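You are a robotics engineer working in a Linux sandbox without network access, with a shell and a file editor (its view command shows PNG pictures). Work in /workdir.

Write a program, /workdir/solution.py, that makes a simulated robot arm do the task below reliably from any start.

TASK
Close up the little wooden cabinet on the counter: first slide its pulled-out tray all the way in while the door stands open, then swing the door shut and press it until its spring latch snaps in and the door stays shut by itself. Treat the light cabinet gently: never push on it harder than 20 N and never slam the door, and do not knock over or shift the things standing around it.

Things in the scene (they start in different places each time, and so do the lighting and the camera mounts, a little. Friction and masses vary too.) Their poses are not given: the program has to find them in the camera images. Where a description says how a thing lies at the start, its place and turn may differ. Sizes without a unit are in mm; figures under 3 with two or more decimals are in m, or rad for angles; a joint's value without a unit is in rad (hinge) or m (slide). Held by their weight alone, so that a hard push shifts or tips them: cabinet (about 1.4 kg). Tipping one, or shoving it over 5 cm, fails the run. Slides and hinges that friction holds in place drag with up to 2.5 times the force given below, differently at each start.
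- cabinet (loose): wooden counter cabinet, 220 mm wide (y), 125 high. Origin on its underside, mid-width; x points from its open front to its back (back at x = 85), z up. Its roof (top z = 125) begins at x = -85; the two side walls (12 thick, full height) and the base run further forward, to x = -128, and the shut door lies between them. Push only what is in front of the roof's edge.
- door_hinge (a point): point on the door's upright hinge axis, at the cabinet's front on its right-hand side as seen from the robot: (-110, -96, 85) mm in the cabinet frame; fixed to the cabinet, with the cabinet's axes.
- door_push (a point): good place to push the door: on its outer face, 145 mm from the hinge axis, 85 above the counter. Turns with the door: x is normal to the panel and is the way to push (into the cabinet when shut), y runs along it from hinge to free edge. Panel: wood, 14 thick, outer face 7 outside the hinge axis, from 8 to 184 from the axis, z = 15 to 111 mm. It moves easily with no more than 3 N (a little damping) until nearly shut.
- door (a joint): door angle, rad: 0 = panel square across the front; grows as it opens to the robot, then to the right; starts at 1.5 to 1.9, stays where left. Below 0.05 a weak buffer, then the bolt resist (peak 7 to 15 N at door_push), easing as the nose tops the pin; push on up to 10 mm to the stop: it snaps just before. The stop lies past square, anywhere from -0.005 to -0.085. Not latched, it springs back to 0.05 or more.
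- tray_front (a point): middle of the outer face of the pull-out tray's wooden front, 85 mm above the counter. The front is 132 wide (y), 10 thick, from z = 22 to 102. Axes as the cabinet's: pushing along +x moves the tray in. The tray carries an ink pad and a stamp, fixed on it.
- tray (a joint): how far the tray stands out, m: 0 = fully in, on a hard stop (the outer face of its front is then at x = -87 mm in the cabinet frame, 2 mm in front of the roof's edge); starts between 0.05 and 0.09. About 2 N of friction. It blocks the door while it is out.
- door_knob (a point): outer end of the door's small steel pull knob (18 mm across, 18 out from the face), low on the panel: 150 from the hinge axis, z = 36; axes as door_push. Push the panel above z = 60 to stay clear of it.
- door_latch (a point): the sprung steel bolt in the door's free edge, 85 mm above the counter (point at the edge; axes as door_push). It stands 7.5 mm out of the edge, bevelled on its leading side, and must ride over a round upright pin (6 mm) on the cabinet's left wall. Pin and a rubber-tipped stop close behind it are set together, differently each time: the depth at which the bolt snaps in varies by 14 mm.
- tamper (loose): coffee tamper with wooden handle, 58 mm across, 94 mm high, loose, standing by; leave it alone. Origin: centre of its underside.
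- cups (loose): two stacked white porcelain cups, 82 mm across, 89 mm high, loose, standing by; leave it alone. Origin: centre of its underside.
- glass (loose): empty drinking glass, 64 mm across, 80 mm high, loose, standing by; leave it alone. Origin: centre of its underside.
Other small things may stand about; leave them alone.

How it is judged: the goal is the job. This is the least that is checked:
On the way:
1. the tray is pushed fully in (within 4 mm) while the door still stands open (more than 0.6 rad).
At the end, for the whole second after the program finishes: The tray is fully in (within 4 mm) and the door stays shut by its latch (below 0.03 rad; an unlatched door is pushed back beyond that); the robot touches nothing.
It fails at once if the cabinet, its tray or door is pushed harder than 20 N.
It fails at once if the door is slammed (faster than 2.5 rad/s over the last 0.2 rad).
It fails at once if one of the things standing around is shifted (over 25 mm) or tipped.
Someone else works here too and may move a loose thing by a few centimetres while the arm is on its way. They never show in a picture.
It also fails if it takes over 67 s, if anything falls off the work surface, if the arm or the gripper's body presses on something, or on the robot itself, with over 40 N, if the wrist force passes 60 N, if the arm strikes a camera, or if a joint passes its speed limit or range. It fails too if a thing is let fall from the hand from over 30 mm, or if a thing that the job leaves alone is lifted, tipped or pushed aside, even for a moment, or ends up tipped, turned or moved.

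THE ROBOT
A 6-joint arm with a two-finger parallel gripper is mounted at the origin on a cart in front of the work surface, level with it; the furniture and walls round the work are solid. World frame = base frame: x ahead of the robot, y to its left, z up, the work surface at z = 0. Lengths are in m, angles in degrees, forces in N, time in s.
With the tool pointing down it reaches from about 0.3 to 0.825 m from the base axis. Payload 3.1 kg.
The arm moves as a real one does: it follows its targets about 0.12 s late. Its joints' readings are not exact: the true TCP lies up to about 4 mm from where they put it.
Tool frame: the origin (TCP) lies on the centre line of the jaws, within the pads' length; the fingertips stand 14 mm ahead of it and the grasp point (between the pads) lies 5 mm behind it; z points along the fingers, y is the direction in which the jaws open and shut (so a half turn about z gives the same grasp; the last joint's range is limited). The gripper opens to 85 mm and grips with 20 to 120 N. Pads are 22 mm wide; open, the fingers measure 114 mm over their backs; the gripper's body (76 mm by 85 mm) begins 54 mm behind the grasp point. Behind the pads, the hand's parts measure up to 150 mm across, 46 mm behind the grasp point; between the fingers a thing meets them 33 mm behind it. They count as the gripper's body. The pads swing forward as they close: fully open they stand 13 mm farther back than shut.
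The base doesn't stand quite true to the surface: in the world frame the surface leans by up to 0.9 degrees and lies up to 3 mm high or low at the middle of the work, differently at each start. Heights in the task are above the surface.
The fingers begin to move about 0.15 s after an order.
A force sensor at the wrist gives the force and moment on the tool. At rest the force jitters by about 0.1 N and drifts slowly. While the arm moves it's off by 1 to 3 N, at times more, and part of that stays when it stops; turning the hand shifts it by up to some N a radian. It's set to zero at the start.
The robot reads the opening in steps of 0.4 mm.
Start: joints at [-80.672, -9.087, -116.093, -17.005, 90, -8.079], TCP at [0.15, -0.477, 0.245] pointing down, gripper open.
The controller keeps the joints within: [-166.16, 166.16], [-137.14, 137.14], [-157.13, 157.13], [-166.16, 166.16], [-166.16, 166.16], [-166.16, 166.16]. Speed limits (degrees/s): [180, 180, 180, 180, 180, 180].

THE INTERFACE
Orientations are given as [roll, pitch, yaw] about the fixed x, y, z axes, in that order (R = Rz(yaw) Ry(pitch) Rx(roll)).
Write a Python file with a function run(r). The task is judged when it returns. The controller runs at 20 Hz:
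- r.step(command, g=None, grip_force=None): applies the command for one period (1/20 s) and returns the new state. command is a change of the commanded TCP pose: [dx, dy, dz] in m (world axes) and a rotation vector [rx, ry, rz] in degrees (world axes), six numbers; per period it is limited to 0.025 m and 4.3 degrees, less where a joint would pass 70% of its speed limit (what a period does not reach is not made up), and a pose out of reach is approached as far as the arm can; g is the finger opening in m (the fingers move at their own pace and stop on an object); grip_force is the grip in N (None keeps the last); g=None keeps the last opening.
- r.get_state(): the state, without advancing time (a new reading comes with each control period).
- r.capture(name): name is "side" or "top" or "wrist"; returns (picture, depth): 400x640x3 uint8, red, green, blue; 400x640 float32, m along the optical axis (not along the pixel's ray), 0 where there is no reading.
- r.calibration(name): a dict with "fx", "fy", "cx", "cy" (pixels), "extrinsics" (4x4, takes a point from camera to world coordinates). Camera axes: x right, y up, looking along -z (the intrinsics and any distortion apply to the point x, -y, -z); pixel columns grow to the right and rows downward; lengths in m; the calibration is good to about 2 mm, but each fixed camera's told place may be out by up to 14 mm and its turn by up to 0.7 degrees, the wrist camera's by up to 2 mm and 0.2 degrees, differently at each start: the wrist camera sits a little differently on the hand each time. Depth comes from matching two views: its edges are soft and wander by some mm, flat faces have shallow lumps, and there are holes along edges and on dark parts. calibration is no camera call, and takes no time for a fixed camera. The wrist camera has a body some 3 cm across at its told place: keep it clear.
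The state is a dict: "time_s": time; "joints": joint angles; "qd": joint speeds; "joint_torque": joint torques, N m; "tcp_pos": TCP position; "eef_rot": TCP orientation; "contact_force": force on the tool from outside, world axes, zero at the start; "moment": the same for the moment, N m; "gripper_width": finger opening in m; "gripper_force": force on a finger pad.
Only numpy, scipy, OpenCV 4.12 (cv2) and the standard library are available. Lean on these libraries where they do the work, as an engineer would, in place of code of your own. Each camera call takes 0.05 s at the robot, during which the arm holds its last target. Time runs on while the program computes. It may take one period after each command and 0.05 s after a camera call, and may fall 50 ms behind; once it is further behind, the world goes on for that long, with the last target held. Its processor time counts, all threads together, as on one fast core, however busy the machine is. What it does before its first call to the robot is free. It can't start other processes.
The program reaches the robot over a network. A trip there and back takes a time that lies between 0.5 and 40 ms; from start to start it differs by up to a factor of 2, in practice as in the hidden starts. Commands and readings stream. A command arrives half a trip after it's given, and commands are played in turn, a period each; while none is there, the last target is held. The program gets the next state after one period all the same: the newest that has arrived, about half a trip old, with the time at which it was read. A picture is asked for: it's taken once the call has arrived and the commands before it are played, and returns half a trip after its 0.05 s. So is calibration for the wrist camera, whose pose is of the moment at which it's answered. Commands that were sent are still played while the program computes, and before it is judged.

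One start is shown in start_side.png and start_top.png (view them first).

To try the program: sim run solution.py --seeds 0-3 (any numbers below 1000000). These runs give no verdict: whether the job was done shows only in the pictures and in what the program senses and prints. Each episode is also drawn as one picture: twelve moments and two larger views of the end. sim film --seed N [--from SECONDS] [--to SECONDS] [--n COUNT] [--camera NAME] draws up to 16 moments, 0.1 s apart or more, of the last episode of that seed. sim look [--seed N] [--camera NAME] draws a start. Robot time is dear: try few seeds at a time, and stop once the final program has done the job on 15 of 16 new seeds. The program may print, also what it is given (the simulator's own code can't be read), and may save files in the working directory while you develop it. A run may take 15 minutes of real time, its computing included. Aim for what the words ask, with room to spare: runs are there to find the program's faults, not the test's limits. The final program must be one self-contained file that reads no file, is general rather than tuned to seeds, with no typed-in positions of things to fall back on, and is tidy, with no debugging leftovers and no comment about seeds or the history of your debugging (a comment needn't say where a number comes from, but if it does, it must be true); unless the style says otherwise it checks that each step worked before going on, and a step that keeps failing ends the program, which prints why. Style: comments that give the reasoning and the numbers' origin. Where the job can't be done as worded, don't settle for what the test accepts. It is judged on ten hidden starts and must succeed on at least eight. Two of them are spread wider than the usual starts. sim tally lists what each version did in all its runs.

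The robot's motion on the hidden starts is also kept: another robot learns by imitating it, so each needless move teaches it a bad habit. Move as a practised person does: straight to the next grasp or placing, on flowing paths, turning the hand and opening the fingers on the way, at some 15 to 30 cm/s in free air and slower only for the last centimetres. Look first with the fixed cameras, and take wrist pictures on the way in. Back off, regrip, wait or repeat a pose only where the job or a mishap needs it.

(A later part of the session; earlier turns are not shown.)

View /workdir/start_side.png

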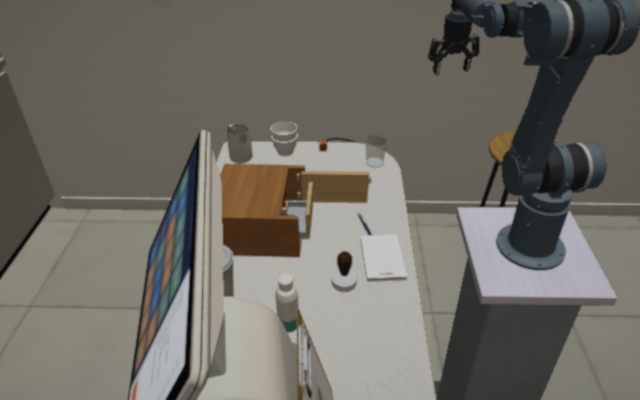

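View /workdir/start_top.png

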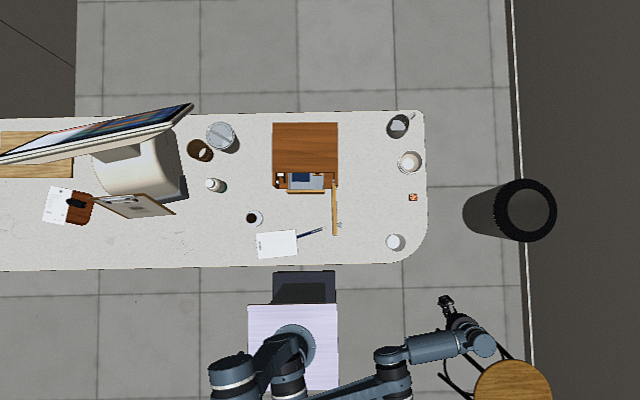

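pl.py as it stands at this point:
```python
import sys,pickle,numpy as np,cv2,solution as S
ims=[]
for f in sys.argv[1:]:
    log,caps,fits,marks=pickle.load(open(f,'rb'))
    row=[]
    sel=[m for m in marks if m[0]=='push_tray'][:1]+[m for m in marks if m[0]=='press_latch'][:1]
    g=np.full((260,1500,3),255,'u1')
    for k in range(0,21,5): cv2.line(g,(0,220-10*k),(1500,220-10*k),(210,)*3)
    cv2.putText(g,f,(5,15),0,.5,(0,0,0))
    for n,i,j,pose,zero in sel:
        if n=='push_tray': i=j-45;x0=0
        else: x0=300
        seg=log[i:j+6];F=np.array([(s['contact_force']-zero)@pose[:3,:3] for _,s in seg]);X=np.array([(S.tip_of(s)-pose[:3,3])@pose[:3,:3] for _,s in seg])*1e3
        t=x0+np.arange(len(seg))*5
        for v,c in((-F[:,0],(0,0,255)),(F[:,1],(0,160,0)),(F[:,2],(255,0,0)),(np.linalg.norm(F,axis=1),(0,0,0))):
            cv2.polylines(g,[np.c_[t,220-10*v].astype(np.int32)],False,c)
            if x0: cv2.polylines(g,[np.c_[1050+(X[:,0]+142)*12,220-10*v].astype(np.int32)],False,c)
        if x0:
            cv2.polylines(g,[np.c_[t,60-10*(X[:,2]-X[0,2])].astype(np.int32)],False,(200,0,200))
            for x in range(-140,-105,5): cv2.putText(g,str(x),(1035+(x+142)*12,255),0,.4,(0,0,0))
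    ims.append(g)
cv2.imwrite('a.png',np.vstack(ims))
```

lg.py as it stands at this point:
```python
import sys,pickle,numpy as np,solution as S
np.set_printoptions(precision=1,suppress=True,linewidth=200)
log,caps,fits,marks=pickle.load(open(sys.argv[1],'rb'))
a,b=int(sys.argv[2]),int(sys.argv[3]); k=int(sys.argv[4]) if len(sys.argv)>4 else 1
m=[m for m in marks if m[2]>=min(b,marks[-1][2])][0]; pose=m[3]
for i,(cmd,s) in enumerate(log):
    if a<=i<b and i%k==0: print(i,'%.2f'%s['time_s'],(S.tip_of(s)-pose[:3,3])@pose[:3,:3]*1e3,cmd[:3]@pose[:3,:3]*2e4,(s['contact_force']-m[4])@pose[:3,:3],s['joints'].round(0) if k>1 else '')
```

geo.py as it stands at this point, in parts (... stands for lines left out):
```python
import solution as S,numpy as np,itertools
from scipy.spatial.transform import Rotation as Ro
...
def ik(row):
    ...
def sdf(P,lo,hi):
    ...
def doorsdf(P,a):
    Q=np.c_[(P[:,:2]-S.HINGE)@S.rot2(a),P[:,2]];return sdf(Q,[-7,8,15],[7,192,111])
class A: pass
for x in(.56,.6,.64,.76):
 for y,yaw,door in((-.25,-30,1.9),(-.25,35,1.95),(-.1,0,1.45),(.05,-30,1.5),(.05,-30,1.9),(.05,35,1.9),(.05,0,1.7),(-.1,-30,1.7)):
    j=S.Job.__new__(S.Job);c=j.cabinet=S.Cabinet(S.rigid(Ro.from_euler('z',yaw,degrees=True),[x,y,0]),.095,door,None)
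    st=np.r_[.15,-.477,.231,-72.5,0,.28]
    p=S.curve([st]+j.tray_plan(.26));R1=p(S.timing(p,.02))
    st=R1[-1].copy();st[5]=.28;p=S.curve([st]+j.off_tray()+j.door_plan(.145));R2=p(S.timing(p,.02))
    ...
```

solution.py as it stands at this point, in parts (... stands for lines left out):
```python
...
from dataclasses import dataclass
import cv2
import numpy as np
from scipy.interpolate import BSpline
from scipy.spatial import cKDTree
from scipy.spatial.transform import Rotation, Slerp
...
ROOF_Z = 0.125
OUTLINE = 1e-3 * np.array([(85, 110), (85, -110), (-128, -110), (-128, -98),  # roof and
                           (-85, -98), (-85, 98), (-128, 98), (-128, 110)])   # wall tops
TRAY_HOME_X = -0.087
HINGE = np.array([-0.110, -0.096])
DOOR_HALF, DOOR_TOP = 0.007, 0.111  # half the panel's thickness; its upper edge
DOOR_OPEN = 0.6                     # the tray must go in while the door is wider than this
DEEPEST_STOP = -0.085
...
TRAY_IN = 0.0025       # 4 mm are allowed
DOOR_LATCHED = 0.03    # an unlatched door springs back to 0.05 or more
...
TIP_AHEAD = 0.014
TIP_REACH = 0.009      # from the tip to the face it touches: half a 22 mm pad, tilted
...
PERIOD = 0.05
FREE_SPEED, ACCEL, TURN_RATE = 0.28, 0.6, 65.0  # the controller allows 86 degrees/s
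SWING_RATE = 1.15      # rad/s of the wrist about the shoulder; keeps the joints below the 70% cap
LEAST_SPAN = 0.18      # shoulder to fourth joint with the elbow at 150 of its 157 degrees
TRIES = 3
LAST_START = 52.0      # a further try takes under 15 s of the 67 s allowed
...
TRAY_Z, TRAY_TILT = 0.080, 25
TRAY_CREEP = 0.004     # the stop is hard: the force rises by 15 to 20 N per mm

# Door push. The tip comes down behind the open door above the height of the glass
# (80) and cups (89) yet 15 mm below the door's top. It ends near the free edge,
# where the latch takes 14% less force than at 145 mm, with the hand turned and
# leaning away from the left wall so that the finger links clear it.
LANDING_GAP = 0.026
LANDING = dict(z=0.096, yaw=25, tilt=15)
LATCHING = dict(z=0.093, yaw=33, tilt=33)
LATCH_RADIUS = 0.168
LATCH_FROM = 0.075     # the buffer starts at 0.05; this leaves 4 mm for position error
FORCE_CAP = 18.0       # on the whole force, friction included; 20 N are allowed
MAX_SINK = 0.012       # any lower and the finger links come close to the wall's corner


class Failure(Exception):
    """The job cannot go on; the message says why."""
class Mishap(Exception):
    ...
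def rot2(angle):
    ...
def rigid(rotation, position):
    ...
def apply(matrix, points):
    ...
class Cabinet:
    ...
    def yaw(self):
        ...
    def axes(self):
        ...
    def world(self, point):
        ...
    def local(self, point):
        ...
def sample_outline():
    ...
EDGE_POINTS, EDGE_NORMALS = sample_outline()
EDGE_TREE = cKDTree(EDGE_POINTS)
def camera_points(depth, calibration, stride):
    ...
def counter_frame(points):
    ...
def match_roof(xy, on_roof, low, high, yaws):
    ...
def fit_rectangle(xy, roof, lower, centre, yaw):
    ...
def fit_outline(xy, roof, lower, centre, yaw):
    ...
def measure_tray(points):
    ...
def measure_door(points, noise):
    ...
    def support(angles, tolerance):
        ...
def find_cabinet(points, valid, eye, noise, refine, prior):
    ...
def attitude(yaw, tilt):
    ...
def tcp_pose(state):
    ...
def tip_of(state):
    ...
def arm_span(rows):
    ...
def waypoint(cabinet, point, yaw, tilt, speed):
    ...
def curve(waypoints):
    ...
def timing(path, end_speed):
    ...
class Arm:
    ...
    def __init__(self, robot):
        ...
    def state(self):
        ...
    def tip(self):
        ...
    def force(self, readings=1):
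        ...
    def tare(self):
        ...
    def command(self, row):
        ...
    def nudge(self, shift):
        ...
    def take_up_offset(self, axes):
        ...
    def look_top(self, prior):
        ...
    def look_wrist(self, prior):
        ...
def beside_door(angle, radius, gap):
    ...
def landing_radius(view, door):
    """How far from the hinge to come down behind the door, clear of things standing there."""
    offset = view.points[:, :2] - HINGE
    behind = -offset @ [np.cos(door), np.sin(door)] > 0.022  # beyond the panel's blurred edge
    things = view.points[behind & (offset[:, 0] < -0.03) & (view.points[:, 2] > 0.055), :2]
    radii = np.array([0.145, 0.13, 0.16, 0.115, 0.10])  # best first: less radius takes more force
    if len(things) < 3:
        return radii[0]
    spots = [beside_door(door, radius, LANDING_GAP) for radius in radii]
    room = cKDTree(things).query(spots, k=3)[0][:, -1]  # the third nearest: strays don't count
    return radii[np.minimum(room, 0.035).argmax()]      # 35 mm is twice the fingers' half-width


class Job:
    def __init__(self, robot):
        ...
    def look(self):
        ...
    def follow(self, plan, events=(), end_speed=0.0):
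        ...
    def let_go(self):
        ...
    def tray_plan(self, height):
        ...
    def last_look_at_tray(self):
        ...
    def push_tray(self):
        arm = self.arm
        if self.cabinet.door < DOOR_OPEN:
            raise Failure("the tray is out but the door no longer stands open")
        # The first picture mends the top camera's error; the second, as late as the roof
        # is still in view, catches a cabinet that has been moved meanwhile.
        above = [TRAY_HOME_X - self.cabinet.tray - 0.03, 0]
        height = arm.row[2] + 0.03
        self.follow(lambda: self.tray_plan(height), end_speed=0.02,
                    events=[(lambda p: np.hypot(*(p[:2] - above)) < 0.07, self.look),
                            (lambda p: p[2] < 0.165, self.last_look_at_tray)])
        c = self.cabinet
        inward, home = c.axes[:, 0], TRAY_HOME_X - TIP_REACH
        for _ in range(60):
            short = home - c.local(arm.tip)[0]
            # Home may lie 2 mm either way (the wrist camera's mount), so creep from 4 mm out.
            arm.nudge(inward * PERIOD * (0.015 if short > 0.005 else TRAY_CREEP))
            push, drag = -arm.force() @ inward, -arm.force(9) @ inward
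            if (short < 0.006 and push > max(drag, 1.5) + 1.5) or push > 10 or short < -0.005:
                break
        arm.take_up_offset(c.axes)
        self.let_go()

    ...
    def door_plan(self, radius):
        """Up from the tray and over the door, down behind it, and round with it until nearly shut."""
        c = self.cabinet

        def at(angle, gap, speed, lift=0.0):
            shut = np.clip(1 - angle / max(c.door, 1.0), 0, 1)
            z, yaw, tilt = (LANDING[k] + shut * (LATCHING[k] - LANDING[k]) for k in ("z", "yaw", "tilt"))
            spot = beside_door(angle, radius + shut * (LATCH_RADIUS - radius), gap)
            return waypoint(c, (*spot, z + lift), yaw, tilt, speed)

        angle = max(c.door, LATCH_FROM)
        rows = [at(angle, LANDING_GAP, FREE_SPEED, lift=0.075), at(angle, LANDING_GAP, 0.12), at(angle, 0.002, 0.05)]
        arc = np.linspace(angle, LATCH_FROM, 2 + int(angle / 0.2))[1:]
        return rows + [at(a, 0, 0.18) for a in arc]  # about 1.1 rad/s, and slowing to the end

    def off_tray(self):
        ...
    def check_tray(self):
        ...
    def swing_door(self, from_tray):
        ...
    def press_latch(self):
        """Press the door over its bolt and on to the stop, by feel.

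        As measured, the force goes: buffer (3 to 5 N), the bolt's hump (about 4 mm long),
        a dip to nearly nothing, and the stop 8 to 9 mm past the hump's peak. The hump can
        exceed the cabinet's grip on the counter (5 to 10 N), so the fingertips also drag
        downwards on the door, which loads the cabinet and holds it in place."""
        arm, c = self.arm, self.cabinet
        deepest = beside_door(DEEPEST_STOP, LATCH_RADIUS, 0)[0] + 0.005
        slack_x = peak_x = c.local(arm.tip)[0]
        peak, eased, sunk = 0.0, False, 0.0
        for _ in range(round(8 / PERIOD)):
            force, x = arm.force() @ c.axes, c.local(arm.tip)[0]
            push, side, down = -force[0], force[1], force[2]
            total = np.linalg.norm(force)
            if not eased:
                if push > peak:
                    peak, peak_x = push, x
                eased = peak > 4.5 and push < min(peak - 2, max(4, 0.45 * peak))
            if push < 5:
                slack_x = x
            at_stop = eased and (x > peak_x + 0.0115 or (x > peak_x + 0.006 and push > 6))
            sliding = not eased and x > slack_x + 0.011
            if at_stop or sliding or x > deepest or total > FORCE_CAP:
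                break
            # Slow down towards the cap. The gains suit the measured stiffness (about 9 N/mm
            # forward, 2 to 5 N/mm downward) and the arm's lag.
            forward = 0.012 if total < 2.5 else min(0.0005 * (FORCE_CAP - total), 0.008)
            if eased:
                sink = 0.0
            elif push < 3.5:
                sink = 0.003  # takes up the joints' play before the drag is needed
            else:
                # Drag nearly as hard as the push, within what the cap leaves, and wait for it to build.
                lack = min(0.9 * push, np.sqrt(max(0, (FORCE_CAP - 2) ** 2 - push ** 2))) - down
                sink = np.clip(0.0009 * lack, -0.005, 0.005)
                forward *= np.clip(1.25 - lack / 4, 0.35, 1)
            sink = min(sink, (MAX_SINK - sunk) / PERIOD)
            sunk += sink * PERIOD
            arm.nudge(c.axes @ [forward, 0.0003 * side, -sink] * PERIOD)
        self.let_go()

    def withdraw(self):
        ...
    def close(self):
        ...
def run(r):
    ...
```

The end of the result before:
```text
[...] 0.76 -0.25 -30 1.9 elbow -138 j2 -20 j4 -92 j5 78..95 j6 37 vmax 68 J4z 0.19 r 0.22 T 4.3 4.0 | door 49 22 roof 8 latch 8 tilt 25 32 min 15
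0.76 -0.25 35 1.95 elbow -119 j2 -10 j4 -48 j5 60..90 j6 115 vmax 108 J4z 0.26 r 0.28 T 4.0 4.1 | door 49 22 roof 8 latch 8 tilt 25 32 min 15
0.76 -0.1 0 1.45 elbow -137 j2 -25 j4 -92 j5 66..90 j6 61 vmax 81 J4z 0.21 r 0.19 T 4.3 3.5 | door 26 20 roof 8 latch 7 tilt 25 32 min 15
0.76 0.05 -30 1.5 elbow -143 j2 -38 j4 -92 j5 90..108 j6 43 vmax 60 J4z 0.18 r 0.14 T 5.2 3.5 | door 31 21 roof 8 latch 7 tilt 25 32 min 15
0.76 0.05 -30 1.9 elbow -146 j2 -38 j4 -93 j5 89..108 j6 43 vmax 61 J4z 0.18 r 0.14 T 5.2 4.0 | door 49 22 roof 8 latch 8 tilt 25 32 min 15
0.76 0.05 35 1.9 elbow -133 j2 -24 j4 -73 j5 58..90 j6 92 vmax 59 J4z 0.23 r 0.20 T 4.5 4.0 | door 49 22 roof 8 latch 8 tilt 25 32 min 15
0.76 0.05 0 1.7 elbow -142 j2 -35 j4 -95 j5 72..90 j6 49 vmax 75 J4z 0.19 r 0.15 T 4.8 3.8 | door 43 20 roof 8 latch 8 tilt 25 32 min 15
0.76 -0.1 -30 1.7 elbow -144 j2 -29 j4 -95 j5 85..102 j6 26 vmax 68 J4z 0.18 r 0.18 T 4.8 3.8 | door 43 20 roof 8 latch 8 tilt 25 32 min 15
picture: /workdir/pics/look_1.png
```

```bash
cd /workdir; mkdir -p lk; for i in $(seq 20 67); do p=$(sim look --seed $i --camera top | awk '{print $2}'); cp $p lk/$i.png; done; python3 - <<'E'
import cv2,numpy as np
ims=[]
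for i in range(20,68):
    im=cv2.imread('lk/%d.png'%i); k=im.shape[1]/640; im=cv2.resize(im,(640,400))[95:285,210:440].copy(); cv2.putText(im,str(i),(3,18),0,.6,(0,0,255),2); ims.append(im)
cv2.imwrite('a.png',np.vstack([np.hstack(ims[i:i+8]) for i in range(0,48,8)]))
E
```

View /workdir/a.png

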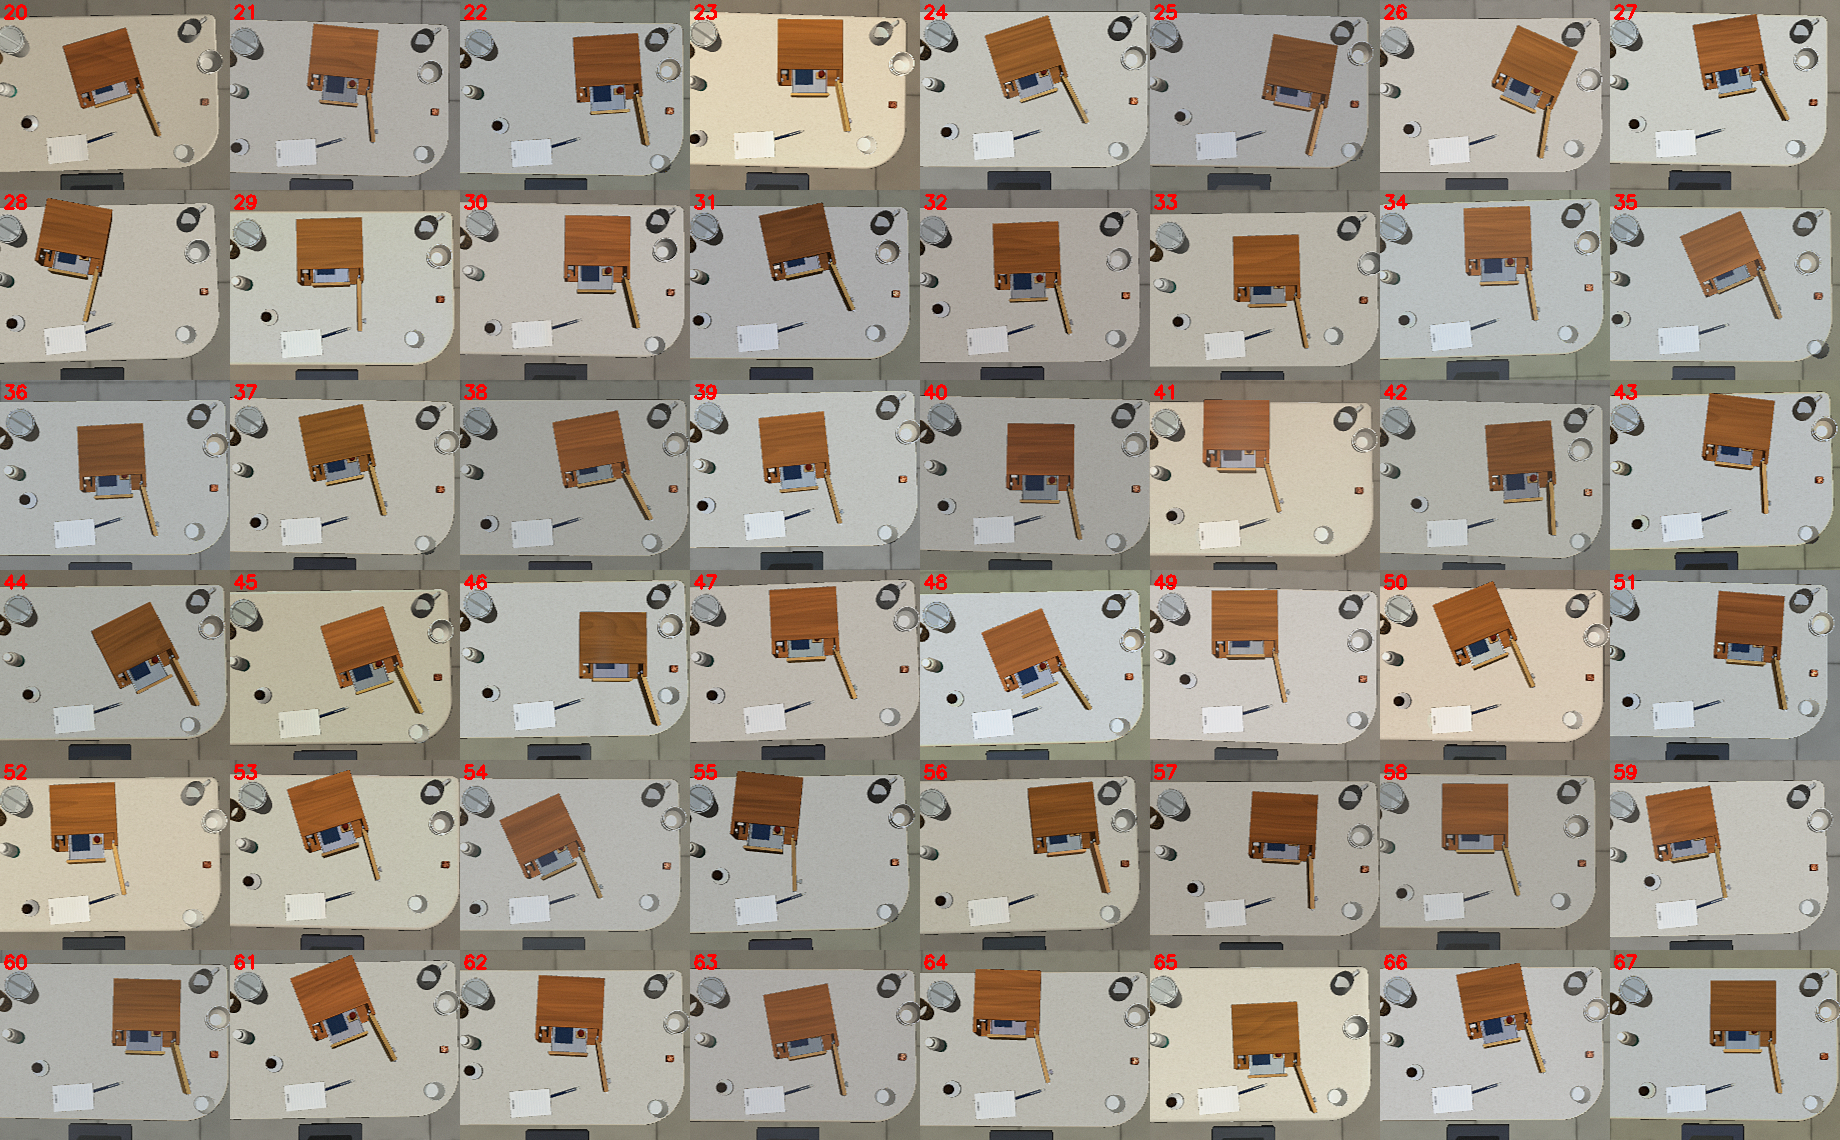

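```bash
cd /workdir; sim run dev.py --seeds 46,65,26,59,44 | tee out.txt; python3 pl.py $(grep -o 'data/r_[0-9]*.pkl' out.txt)
```

View /workdir/a.png

```text
seed 46: ran (14.55 s)
  peaks (forces smoothed over 0.04 s; joint_speed as a share of its limit): {'wrist_N': 14.89, 'joint_speed': 0.38}
  printed:
    top 0 [ 620.9 -224.1   -2.1] yaw 1.0 tray 49.1 door 1.802
    wrist 29 [ 618.1 -219.3   -1.9] yaw -0.7 tray 53.6 door 1.884
    wrist 39 [ 618.8 -221.    -1.7] yaw -0.8 tray 53.4 door 1.868
      push_tray 0 83 tip [-96.7  -2.1  81.8] zero [1.1 0.1 0.5] maxF 11.8
    top 83 [ 620.8 -226.    -2.3] yaw -0.2 tray 5.1 door 1.836
      radius 0.145
    wrist 97 [ 619.  -221.    -3.4] yaw -0.8 tray 0.1 door 1.866
      press_latch 163 239 tip [-116.8   69.9   88.9] zero [-0.3 -0.1 -0.2] maxF 14.7
    wrist 257 [ 618.1 -217.7   -2.1] yaw -3.2 tray nan door -0.038
    Done: tray 0.1 mm out, door latched at -0.038 rad.
    data/r_2332.pkl elbow -148.8 [0.091, 0.02, 0.024, 0.064, 0.036, 0.032]
seed 65: ran (14.6 s)
  peaks (forces smoothed over 0.04 s; joint_speed as a share of its limit): {'wrist_N': 14.2, 'joint_speed': 0.41}
  printed:
    top 0 [ 6.108e+02 -1.128e+02  6.000e-01] yaw 1.0 tray 66.5 door 1.926
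    wrist 33 [ 603.  -117.2   -4.6] yaw 2.4 tray 73.9 door 1.878
    wrist 43 [ 603.5 -119.4   -2.9] yaw 2.0 tray 73.7 door 1.882
      push_tray 0 97 tip [-95.1  -0.6  84.5] zero [ 0.9 -0.6  0.9] maxF 9.5
    top 97 [ 608.  -113.5    1.1] yaw 3.2 tray 11.0 door 1.848
      radius 0.145
    wrist 111 [ 603.1 -117.7   -4.5] yaw 2.3 tray 0.1 door 1.878
      press_latch 178 240 tip [-120.8   66.9   89.4] zero [0.7 0.1 0.7] maxF 14.1
    wrist 258 [ 604.  -117.3   -4.6] yaw 2.2 tray nan door -0.012
    Done: tray 0.1 mm out, door latched at -0.012 rad.
    data/r_2331.pkl elbow -150.3 [0.108, 0.02, 0.032, 0.044, 0.023, 0.024]
seed 26: ran (15.48 s)
  peaks (forces smoothed over 0.04 s; joint_speed as a share of its limit): {'wrist_N': 15.78, 'joint_speed': 0.41}
  printed:
    top 0 [ 646.8 -242.3   -5.2] yaw -24.6 tray 68.2 door 1.834
    wrist 33 [ 661.4 -254.4   -6.8] yaw -24.3 tray 72.0 door 1.824
    wrist 43 [ 661.2 -255.    -6.9] yaw -24.6 tray 72.2 door 1.830
      push_tray 0 96 tip [-94.1  -2.9  85.1] zero [-0.2  0.7  0.5] maxF 8.1
    top 96 [ 645.9 -242.6   -5.1] yaw -22.8 tray 6.2 door 1.762
      radius 0.145
    wrist 110 [ 661.3 -254.1   -5.3] yaw -24.4 tray 0.1 door 1.832
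      press_latch 176 257 tip [-114.6   68.9   88.5] zero [-0.2  0.1  0.3] maxF 15.3
    wrist 275 [ 662.1 -255.4   -7.2] yaw -24.5 tray nan door -0.038
    Done: tray 0.1 mm out, door latched at -0.038 rad.
    data/r_2335.pkl elbow -149.9 [0.092, 0.032, 0.032, 0.056, 0.036, 0.032]
seed 59: ran (13.38 s)
  peaks (forces smoothed over 0.04 s; joint_speed as a share of its limit): {'wrist_N': 12.11, 'joint_speed': 0.43}
  printed:
    top 0 [695.7   9.7  -2.7] yaw 7.9 tray 54.5 door 1.538
    wrist 44 [695.4  19.1  -4.1] yaw 8.9 tray 56.6 door 1.584
    wrist 54 [695.4  18.8  -4.7] yaw 9.1 tray 56.6 door 1.570
      push_tray 0 103 tip [-96.1  -1.9  81.7] zero [-0.3 -0.6  0.7] maxF 10.3
    top 103 [692.8  10.7  -2.8] yaw 5.8 tray -0.7 door 1.612
      radius 0.145
    wrist 117 [695.8  18.4  -4.2] yaw 9.0 tray 0.1 door 1.576
      press_latch 176 215 tip [-125.2   70.    91.5] zero [-1.2 -1.   0.2] maxF 11.7
    wrist 233 [696.3  19.2  -4.3] yaw 8.8 tray nan door 0.008
    Done: tray 0.1 mm out, door latched at 0.008 rad.
    data/r_2334.pkl elbow -148.3 [0.058, 0.019, 0.028, 0.064, 0.024, 0.028]
seed 44: ran (14.71 s)
  peaks (forces smoothed over 0.04 s; joint_speed as a share of its limit): {'wrist_N': 14.3, 'joint_speed': 0.33}
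  printed:
    top 0 [ 641.9 -150.6   -2.9] yaw 26.9 tray 78.0 door 1.548
    wrist 31 [ 629.5 -156.    -4.1] yaw 26.3 tray 84.4 door 1.560
    wrist 41 [ 630.  -155.8   -3.7] yaw 26.4 tray 84.4 door 1.560
      push_tray 0 107 tip [-94.   -3.8  85.2] zero [-0.6  0.4 -1. ] maxF 8.8
    top 107 [ 641. -151.   -3.] yaw 27.0 tray 11.1 door 1.560
      radius 0.145
    wrist 121 [ 629.7 -155.1   -4.2] yaw 26.5 tray -0.1 door 1.560
      press_latch 181 242 tip [-120.9   71.    88.2] zero [-1.1 -0.4  0.7] maxF 13.4
    wrist 260 [ 630.4 -154.9   -3.6] yaw 26.4 tray nan door -0.002
    Done: tray -0.1 mm out, door latched at -0.002 rad.
    data/r_2363.pkl elbow -137.4 [0.08, 0.032, 0.032, 0.06, 0.032, 0.032]
seed 26 drawn, picture: /workdir/pics/film_26_26.png
seed 44 drawn, picture: /workdir/pics/film_26_44.png
seed 46 drawn, picture: /workdir/pics/film_26_46.png
seed 59 drawn, picture: /workdir/pics/film_26_59.png
seed 65 drawn, picture: /workdir/pics/film_26_65.png
5 run
```

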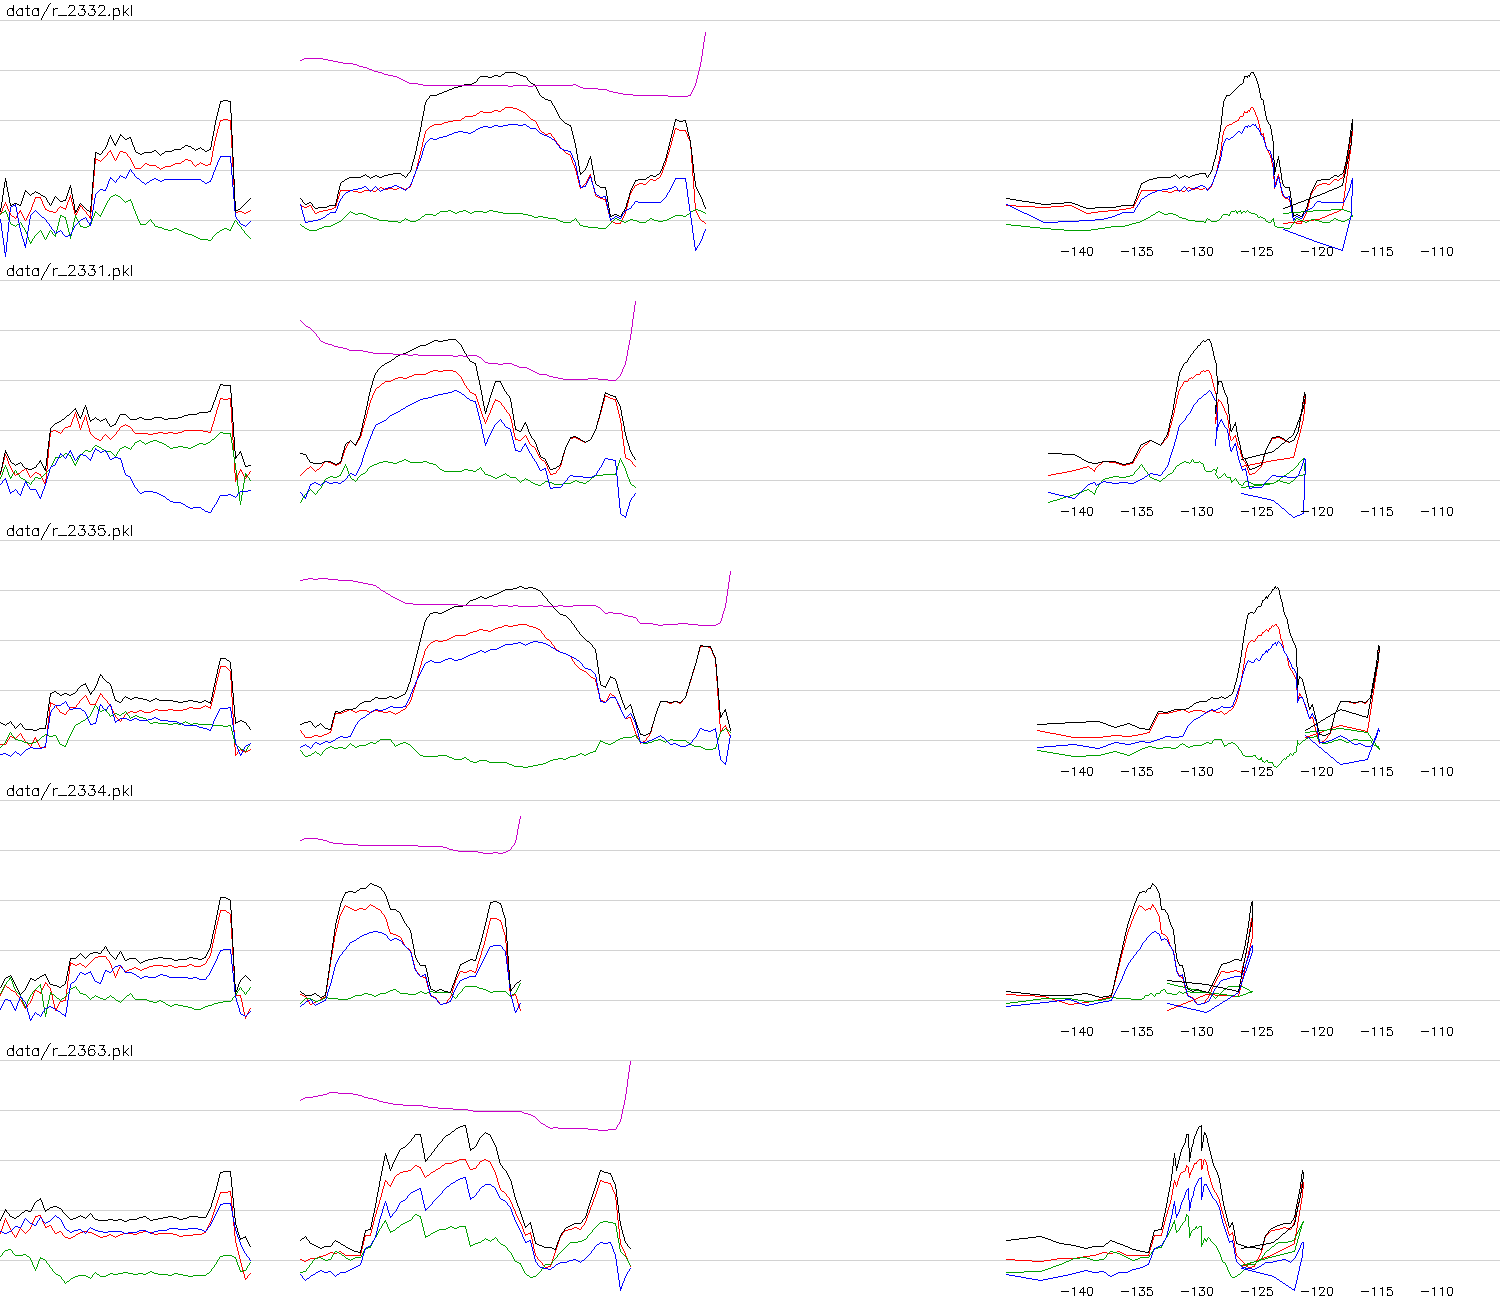

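```bash
cd /workdir; python3 lg.py data/r_2332.pkl 84 168 2; sim film --seed 46 --from 5.2 --to 8.4 --n 12 --camera top; python3 - <<'E'
import pickle,numpy as np,solution as S
from scipy.spatial import cKDTree
log,caps,fits,marks=pickle.load(open('data/r_2332.pkl','rb'))
v=fits[3][1];P=v.points;door=1.868
off=P[:,:2]-S.HINGE;b=-off@[np.cos(door),np.sin(door)]
T=P[(b>.022)&(off[:,0]<-.03)&(P[:,2]>.045)&(b<.15)]
for r in(.145,.13,.16): print(r,cKDTree(T[:,:2]).query(S.beside_door(door,r,.026),k=3)[0])
print(len(T),np.percentile(T[:,2],[50,90,100]),T[:,:2].mean(0),S.beside_door(door,.145,.026))
E
```

View /workdir/pics/film_26_46.png

```text
84 4.52 [-97.   -2.3  83.4] [-42.8   1.9  13.4] [-8.5 -0.9  7. ] [ -36.   24. -133.  -88.  104.  -32.]
86 4.62 [-99.2   0.3  82.3] [-101.1    4.3   38.1] [ 0.5 -0.5  0.3] [ -36.   24. -133.  -88.  104.  -33.]
88 4.72 [-105.6    2.4   84.7] [-146.4    5.9   81.7] [ 0.4 -1.7  0.4] [ -36.   23. -135.  -88.  104.  -33.]
90 4.82 [-117.6    2.6   90.7] [-146.3    5.2  140.4] [ 1.1 -0.6 -0.3] [ -37.   20. -137.  -87.  105.  -34.]
92 4.92 [-132.2    1.6  101.9] [-99.3   2.5 179.7] [ 1.7  1.4 -1.3] [ -38.   16. -139.  -85.  105.  -35.]
94 5.02 [-144.6    0.2  117.8] [-43.8  -1.3 164.4] [-1.2  0.9 -1.5] [ -39.   11. -141.  -82.  105.  -36.]
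96 5.12 [-151.6    0.1  135.5] [-48.1 -49.9 121.2] [ 0.1 -0.2  1.2] [ -40.    6. -142.  -78.  106.  -36.]
98 5.28 [-158.7   -2.1  152.2] [ -66.4 -110.9   96.3] [ 0.3 -0.4 -0.7] [ -41.    1. -142.  -72.  106.  -38.]
100 5.38 [-164.3   -4.4  156.9] [ -89.4 -186.7   66.7] [-0.2  1.7  0.3] [ -42.   -2. -141.  -68.  106.  -40.]
102 5.47 [-171.2  -18.   164.7] [-105.  -248.9   29.3] [ 1.7 -0.1  0.9] [ -44.   -4. -140.  -62.  107.  -44.]
104 5.58 [-180.3  -38.9  169.6] [-102.6 -261.3   -1.3] [1.  0.5 0.5] [ -46.   -5. -137.  -56.  108.  -50.]
106 5.67 [-190.7  -63.6  171.9] [-100.4 -262.8  -19. ] [-1.4 -0.9 -0.6] [ -49.   -5. -134.  -50.  108.  -57.]
108 5.78 [-200.1  -89.5  173.5] [ -97.8 -255.4  -42.1] [1.3 0.7 0.3] [ -52.   -4. -131.  -45.  108.  -64.]
110 5.88 [-209.8 -114.9  171. ] [ -78.9 -205.7  -70. ] [ 0.2 -2.3 -0.4] [ -55.   -3. -128.  -41.  108.  -70.]
112 5.97 [-219.8 -139.1  165.7] [ -51.3 -133.8  -92.5] [-1.1  0.4  0.1] [ -57.   -0. -125.  -39.  107.  -76.]
114 6.08 [-229.5 -159.3  157.6] [ -25.5  -66.5 -106.8] [-0.7 -2.  -0.3] [ -59.    2. -123.  -38.  106.  -80.]
116 6.17 [-233.7 -168.1  146.8] [  -4.4  -11.4 -136.4] [ 1.2  0.2 -0.2] [ -59.    4. -122.  -38.  106.  -82.]
118 6.28 [-235.1 -173.3  135.4] [  -4.    13.1 -168.4] [ 0.3 -0.4 -0.8] [ -60.    6. -122.  -39.  106.  -83.]
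120 6.38 [-234.3 -176.1  123.5] [ -11.    36.1 -116.8] [ 0.2 -2.5  0.4] [ -60.    8. -123.  -42.  106.  -84.]
122 6.47 [-235.8 -173.7  108.7] [-16.1  52.8 -41.7] [ 0.6 -1.6 -0.3] [ -60.    9. -124.  -44.  105.  -84.]
124 6.58 [-238.  -170.1  100.3] [-23.8  74.7  -0.1] [ 1.  -0.5 -1.6] [ -60.   10. -125.  -46.  105.  -84.]
126 6.67 [-241.  -164.3   95.2] [-24.8  69.4  -0.5] [ 0.5  0.2 -1.5] [ -60.   10. -126.  -47.  105.  -84.]
128 6.78 [-243.6 -157.5   94.1] [-31.3  79.5  -0.9] [0.5 0.1 0.1] [ -60.    9. -127.  -48.  105.  -84.]
130 6.88 [-246.3 -150.3   94.6] [-46.9 113.6  -1.8] [ 2.7 -2.5 -2.6] [ -59.    8. -129.  -48.  106.  -84.]
132 6.97 [-249.6 -140.4   95.1] [-50.2 160.8  -2.5] [ 2.9 -2.2 -1.5] [ -59.    6. -131.  -49.  106.  -84.]
134 7.08 [-253.7 -126.9   95.7] [-32.8 176.6  -2.8] [ 2.3 -3.3 -0.7] [ -59.    4. -133.  -49.  107.  -84.]
136 7.17 [-257.5 -110.6   95.9] [-11.  178.9  -2.8] [ 1.6 -2.4 -0.6] [ -59.    2. -136.  -50.  108.  -84.]
138 7.28 [-259.6  -93.1   95.8] [ 10.8 178.7  -2.9] [ 1.1 -3.2  0.8] [ -59.   -0. -139.  -50.  109.  -84.]
140 7.38 [-259.6  -75.3   95.8] [ 32.  175.9  -2.9] [ 2.  -4.1  0.2] [ -58.   -2. -141.  -51.  110.  -84.]
142 7.47 [-257.4  -57.7   95.7] [ 52.7 170.7  -2.9] [ 0.5 -2.9  1.7] [ -57.   -4. -143.  -52.  112.  -84.]
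144 7.58 [-253.2  -40.4   95.5] [ 72.4 163.1  -2.9] [ 1.2 -4.  -1.5] [ -56.   -5. -145.  -53.  113.  -83.]
146 7.67 [-246.8  -23.4   95.2] [ 90.9 153.5  -3. ] [ 0.3 -5.1  0.5] [ -54.   -5. -147.  -55.  114.  -82.]
148 7.78 [-238.7   -7.6   95.7] [108.1 141.8  -3. ] [-0.7 -5.2 -1.1] [ -53.   -5. -148.  -57.  115.  -80.]
150 7.88 [-228.5    7.1   96.4] [123.7 128.4  -3. ] [ 0.5 -3.5  1.4] [ -51.   -4. -149.  -60.  115.  -79.]
152 7.97 [-216.8   20.6   96.5] [137.5 113.6  -3. ] [-0.6 -5.   1. ] [ -49.   -3. -149.  -63.  116.  -77.]
154 8.07 [-204.9   34.5   94.9] [149.6  97.3  -3. ] [-1.5 -3.1  0.1] [ -47.   -1. -149.  -66.  117.  -75.]
156 8.18 [-191.7   46.2   93.3] [161.   76.8  -3.1] [-2.2 -4.2  0.9] [ -45.    2. -148.  -69.  118.  -73.]
158 8.28 [-176.4   55.1   93. ] [144.5  55.8  -2.7] [-3.5 -3.1  2. ] [ -43.    5. -147.  -72.  119.  -71.]
160 8.38 [-161.2   62.3   92.8] [88.9 31.4 -1.6] [-1.2 -1.9  1.6] [ -41.    8. -145.  -74.  120.  -70.]
162 8.47 [-149.7   67.2   92.5] [44.3 15.1 -0.8] [-0.3 -1.5  1.2] [ -40.   10. -144.  -76.  120.  -69.]
164 8.57 [-142.4   69.7   92.7] [12.  -0.1 -3. ] [-1.2 -0.9 -0.2] [ -39.   12. -143.  -77.  120.  -68.]
166 8.68 [-138.8   70.2   92.7] [12.  -0.3 -3. ] [-0.6 -1.  -0.1] [ -39.   12. -143.  -77.  121.  -68.]
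picture: /workdir/pics/part_0_46.png
0.145 [0.0309716  0.03363152 0.03379507]
0.13 [0.02859782 0.02994843 0.03172212]
0.16 [0.03937823 0.04123663 0.04260575]
69 [0.05348797 0.06037237 0.0649996 ] [-0.18862491 -0.21483964] [-0.23634347 -0.17862159]
```

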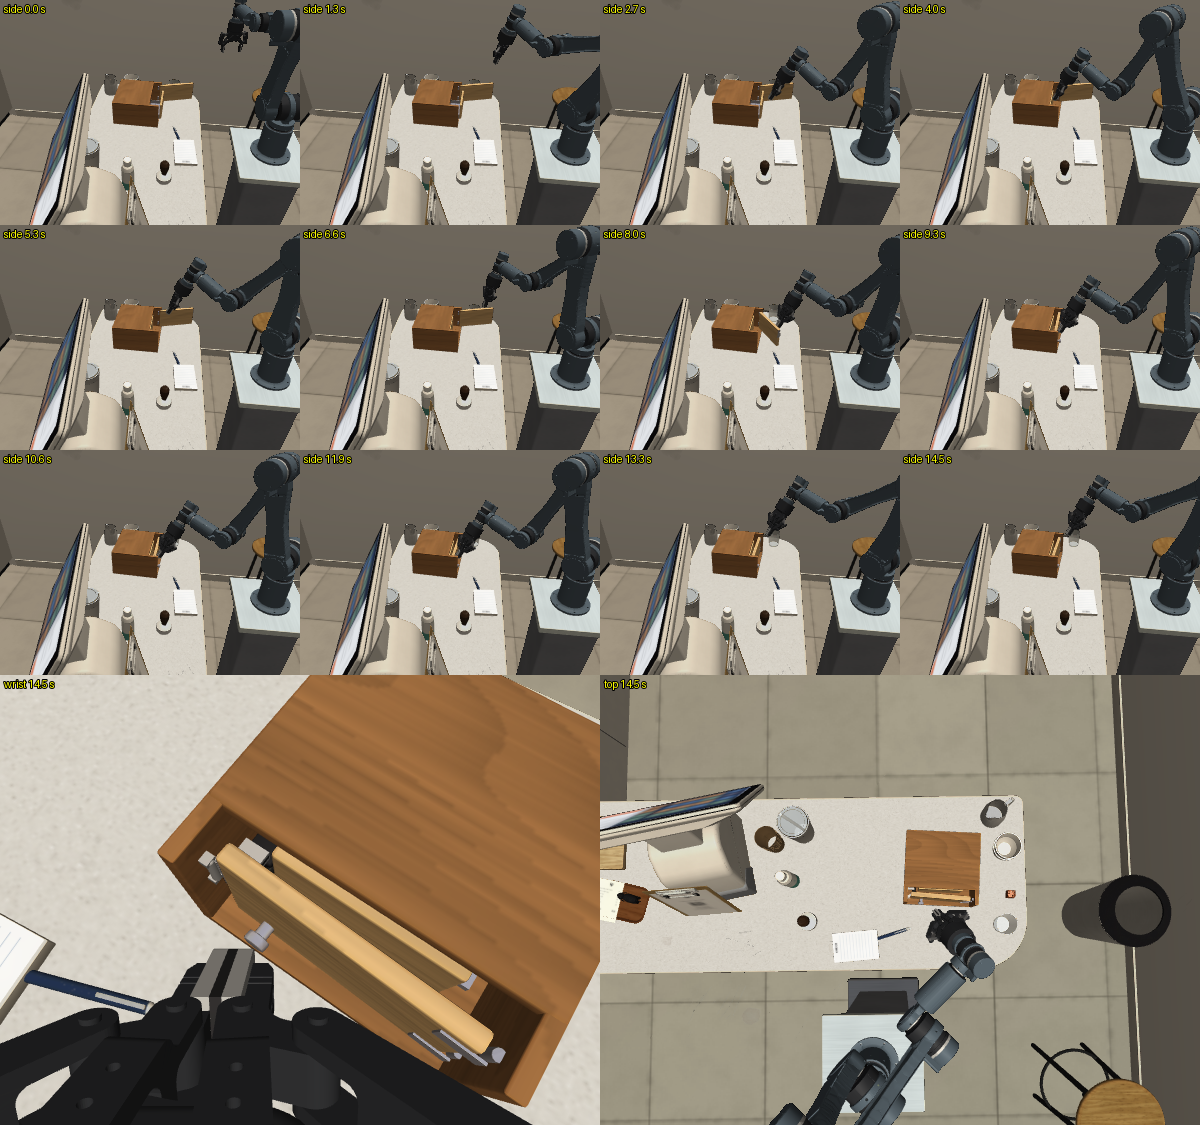

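```bash
cd /workdir; python3 - <<'E'
s=open('solution.py').read()
def rep(a,b):
    global s
    assert s.count(a)==1,a
    s=s.replace(a,b)
rep('''> 0.022  # beyond the panel's blurred edge
    things = view.points[behind & (offset[:, 0] < -0.03) & (view.points[:, 2] > 0.055), :2]
    radii = np.array([0.145, 0.13, 0.16, 0.115, 0.10])  # best first: less radius takes more force
''','''> 0.03  # beyond the panel and its knob
    tall = view.points[:, 2] > 0.04                          # soft edges make thin rims read low
    things = view.points[behind & tall & (offset[:, 0] < -0.03), :2]
    # Best first. Nearer the hinge the door takes more force, and the tip has to slide
    # outwards along it later; both tend to twist the cabinet.
    radii = np.array([LATCH_RADIUS, 0.15, 0.13, 0.11])
''')
rep("[at(a, 0, 0.18) for a in arc]  # about 1.1 rad/s","[at(a, 0, 0.17) for a in arc]  # 1 rad/s")
rep("LANDING = dict(z=0.096, yaw=25","LANDING = dict(z=0.096, yaw=33")
rep("LATCH_FROM = 0.075     # the buffer starts at 0.05; this leaves 4 mm","LATCH_FROM = 0.085     # the buffer starts at 0.05; this leaves 6 mm")
rep("LATCH_RADIUS, 0)[0] + 0.005","LATCH_RADIUS, 0)[0] + 0.01  # the swing may have turned the cabinet")
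rep('''            arm.nudge(inward * PERIOD * (0.015 if short > 0.005 else TRAY_CREEP))
''','''            forward = 0.015 if short > 0.005 else TRAY_CREEP
            sink = np.clip(0.0005 * (2 - arm.force()[2]), -0.002, 0.002)  # keep 2 N of drag downward
            arm.nudge(c.axes @ [forward, 0, -sink] * PERIOD)
''')
open('solution.py','w').write(s)
E
sed -i 's/door_plan(.145)/door_plan(.168)/' geo.py; python3 geo.py | sed -n '9,24p'
cat > fault.py <<'E'
import sys,numpy as np
sys.path.insert(0,'/workdir')
import solution as S, dev
from scipy.spatial.transform import Rotation as Ro
def run(r):
    # belief is wrong until the last wrist look, as if the cabinet had been moved late
    n={'top':0,'wrist':0,'tray':0,'latch':0}
    def shift(c):
        if c: c.pose=c.pose@S.rigid(Ro.from_euler('z',8,degrees=True),[.035,-.02,0])
        return c
    lt,lw,pt,pl=S.Arm.look_top,S.Arm.look_wrist,S.Job.push_tray,S.Job.press_latch
    def a(s,p): n['top']+=1; c=lt(s,p); return shift(c) if n['top']==1 else c
    def b(s,p): n['wrist']+=1; c=lw(s,p); return shift(c) if n['wrist']==1 else c
    def t(s):
        n['tray']+=1
        if n['tray']>1: return pt(s)
        tp=S.Job.tray_plan; 
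        def short(self,h):
            rows=tp(self,h); rows[-1][:3]-=self.cabinet.axes[:,0]*.008; return rows
        S.Job.tray_plan=short; nud=s.arm.nudge; s.arm.nudge=lambda d: nud(d*0)
        try: pt(s)
        finally: S.Job.tray_plan=tp; s.arm.nudge=nud
    def l(s):
        n['latch']+=1
        if n['latch']>1: pl(s)
    S.Arm.look_top,S.Arm.look_wrist,S.Job.push_tray,S.Job.press_latch=a,b,t,l
    dev.run(r)
E
sim run dev.py --seeds 46; sim run fault.py --seeds 65
```

```text
0.6 -0.25 -30 1.9 elbow -150 j2 -34 j4 -106 j5 74..91 j6 64 vmax 106 J4z 0.19 r 0.15 T 3.9 4.3 | door 49 20 roof 8 latch 8 tilt 25 32 min -1
0.6 -0.25 35 1.95 elbow -123 j2 -13 j4 -53 j5 62..90 j6 131 vmax 71 J4z 0.28 r 0.26 T 3.9 4.3 | door 49 22 roof 8 latch 8 tilt 25 32 min 15
0.6 -0.1 0 1.45 elbow -150 j2 -44 j4 -97 j5 70..93 j6 85 vmax 107 J4z 0.21 r 0.11 T 4.0 3.7 | door 31 20 roof 8 latch 5 tilt 25 25 min -3
0.6 0.05 -30 1.5 elbow -151 j2 -59 j4 -109 j5 89..108 j6 49 vmax 109 J4z 0.18 r 0.07 T 4.9 3.9 | door 31 19 roof 8 latch 8 tilt 25 32 min -8
0.6 0.05 -30 1.9 elbow -153 j2 -59 j4 -109 j5 89..108 j6 49 vmax 109 J4z 0.18 r 0.07 T 4.9 4.4 | door 49 21 roof 8 latch 8 tilt 25 32 min -9
0.6 0.05 35 1.9 elbow -150 j2 -40 j4 -82 j5 58..90 j6 110 vmax 73 J4z 0.23 r 0.13 T 4.2 4.3 | door 49 21 roof 8 latch 8 tilt 25 32 min 15
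0.6 0.05 0 1.7 elbow -153 j2 -59 j4 -101 j5 76..97 j6 66 vmax 104 J4z 0.20 r 0.07 T 4.5 4.1 | door 44 16 roof 8 latch 5 tilt 25 26 min -9
0.6 -0.1 -30 1.7 elbow -153 j2 -50 j4 -114 j5 85..100 j6 35 vmax 109 J4z 0.18 r 0.09 T 4.4 4.2 | door 44 20 roof 8 latch 8 tilt 25 32 min -9
0.64 -0.25 -30 1.9 elbow -150 j2 -29 j4 -103 j5 75..92 j6 60 vmax 107 J4z 0.19 r 0.17 T 4.0 4.3 | door 49 21 roof 8 latch 8 tilt 25 32 min 6
0.64 -0.25 35 1.95 elbow -122 j2 -11 j4 -53 j5 61..90 j6 128 vmax 76 J4z 0.27 r 0.27 T 4.0 4.3 | door 49 22 roof 8 latch 8 tilt 25 32 min 15
0.64 -0.1 0 1.45 elbow -150 j2 -38 j4 -94 j5 64..90 j6 82 vmax 102 J4z 0.21 r 0.14 T 4.1 3.7 | door 31 20 roof 8 latch 8 tilt 25 32 min 8
0.64 0.05 -30 1.5 elbow -150 j2 -53 j4 -104 j5 90..109 j6 47 vmax 105 J4z 0.18 r 0.09 T 5.0 3.8 | door 30 17 roof 8 latch 8 tilt 25 32 min -3
0.64 0.05 -30 1.9 elbow -150 j2 -53 j4 -105 j5 89..109 j6 47 vmax 109 J4z 0.18 r 0.09 T 5.0 4.4 | door 49 18 roof 8 latch 8 tilt 25 32 min -7
0.64 0.05 35 1.9 elbow -147 j2 -35 j4 -80 j5 58..90 j6 107 vmax 72 J4z 0.23 r 0.15 T 4.2 4.3 | door 49 21 roof 8 latch 8 tilt 25 32 min 15
0.64 0.05 0 1.7 elbow -151 j2 -51 j4 -105 j5 72..91 j6 65 vmax 104 J4z 0.20 r 0.09 T 4.5 4.1 | door 43 20 roof 8 latch 8 tilt 25 32 min -1
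0.64 -0.1 -30 1.7 elbow -150 j2 -42 j4 -109 j5 85..100 j6 33 vmax 108 J4z 0.18 r 0.12 T 4.5 4.1 | door 43 16 roof 8 latch 8 tilt 25 32 min -5
seed 46: ran (14.85 s)
  peaks (forces smoothed over 0.04 s; joint_speed as a share of its limit): {'wrist_N': 14.31, 'joint_speed': 0.43}
  printed:
    top 0 [ 620.9 -224.1   -2.1] yaw 1.0 tray 49.1 door 1.802
    wrist 29 [ 618.1 -219.3   -1.9] yaw -0.7 tray 53.6 door 1.884
    wrist 39 [ 618.8 -221.    -1.7] yaw -0.8 tray 53.4 door 1.868
      push_tray 0 83 tip [-96.8  -2.2  82.4] zero [1.1 0.1 0.5] maxF 10.3
    top 83 [ 620.7 -226.    -2.2] yaw -0.2 tray 4.6 door 1.836
      radius 0.168
    wrist 97 [ 619.  -220.9   -3.4] yaw -0.8 tray 0.1 door 1.866
      press_latch 168 245 tip [-117.5   71.5   88.8] zero [-0.2 -0.6 -0.1] maxF 14.3
    wrist 263 [ 619.6 -219.8   -2.1] yaw -0.9 tray nan door -0.040
    Done: tray 0.1 mm out, door latched at -0.040 rad.
    data/r_2487.pkl elbow -149.2 [0.087, 0.028, 0.032, 0.056, 0.036, 0.019]
seed 46 drawn, picture: /workdir/pics/film_27_46.png
1 run
seed 65: stopped at 17.92 s: the program stopped with an error, or used up its computing time (17.92 s)
  peaks (forces smoothed over 0.04 s; joint_speed as a share of its limit): {'wrist_N': 5.97, 'joint_speed': 0.46}
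  printed:
    Traceback (most recent call last):
      File "/workdir/fault.py", line 27, in run
        dev.run(r)
        ~~~~~~~^^^
      File "/workdir/dev.py", line 31, in run
        try: S.run(rec)
             ~~~~~^^^^^
      File "/workdir/solution.py", line 620, in run
        Job(r).close()
        ~~~~~~~~~~~~^^
      File "/workdir/solution.py", line 603, in close
        self.press_latch()
        ~~~~~~~~~~~~~~~~^^
      File "/workdir/dev.py", line 25, in g
        if n in('push_tray','press_latch'): print(' ',n,i,len(rec.log),'tip',(self.cabinet.local(self.arm.tip)*1e3).round(1),'zero',self.arm.zero.round(1),'maxF %.1f'%max(np.linalg.norm(s['contact_force']-self.arm.zero) for _,s in rec.log[i:]))
                                                                                                                                                                       ~~~^^^^^^^^^^^^^^^^^^^^^^^^^^^^^^^^^^^^^^^^^^^^^^^^^^^^^^^^^^^^^^^^^^^^^^^^^
    ValueError: max() iterable argument is empty
    top 0 [ 6.108e+02 -1.128e+02  6.000e-01] yaw 1.0 tray 66.5 door 1.926
    wrist 33 [ 603.1 -116.8   -4.7] yaw 2.6 tray 73.8 door 1.876
    wrist 43 [ 603.8 -118.1   -3.4] yaw 2.3 tray nan door 0.350
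      push_tray 0 133 tip [-109.5   -6.2   85.2] zero [ 0.8 -0.1  1. ] maxF 7.2
    wrist 145 [ 603.  -117.2   -4.2] yaw 2.4 tray 12.8 door 1.880
    wrist 157 [ 603.5 -119.2   -4.1] yaw 2.2 tray 13.1 door 1.874
    Try failed: the tray was not seen fully in.
    wrist 158 [ 603.6 -117.9   -4. ] yaw 2.3 tray 12.9 door 1.876
    wrist 170 [ 604.1 -118.    -4.1] yaw 2.3 tray 13.5 door 1.872
      push_tray 157 193 tip [-99.2   1.3  81.2] zero [-0.  -0.1  0.3] maxF 5.5
    top 193 [ 608.9 -110.8    0.9] yaw 0.1 tray 19.2 door 1.968
      radius 0.168
    wrist 207 [ 603.1 -117.7   -4.4] yaw 2.4 tray 3.0 door 1.874
    wrist 219 [ 603.6 -118.    -4.1] yaw 2.4 tray 3.5 door 1.872
    Try failed: the tray was not seen fully in.
    wrist 220 [ 603.7 -118.1   -3.9] yaw 2.2 tray 3.5 door 1.878
    wrist 232 [ 604.  -117.9   -4.2] yaw 2.4 tray 3.8 door 1.874
      push_tray 219 254 tip [-97.8   0.4  78.8] zero [0.2 0.  0.2] maxF 4.9
    top 254 [ 607.5 -113.     1. ] yaw 1.0 tray 23.4 door 1.924
      radius 0.168
    wrist 268 [ 603.2 -117.7   -4.4] yaw 2.4 tray 1.8 door 1.874
    data/r_2506.pkl elbow -150.7 [0.092, 0.028, 0.032, 0.036, 0.04, 0.036, 0.032, 0.044, 0.036, 0.036, 0.032, 0.032, 0.052, 0.032]
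seed 65 drawn, picture: /workdir/pics/film_28_65.png
1 run
```

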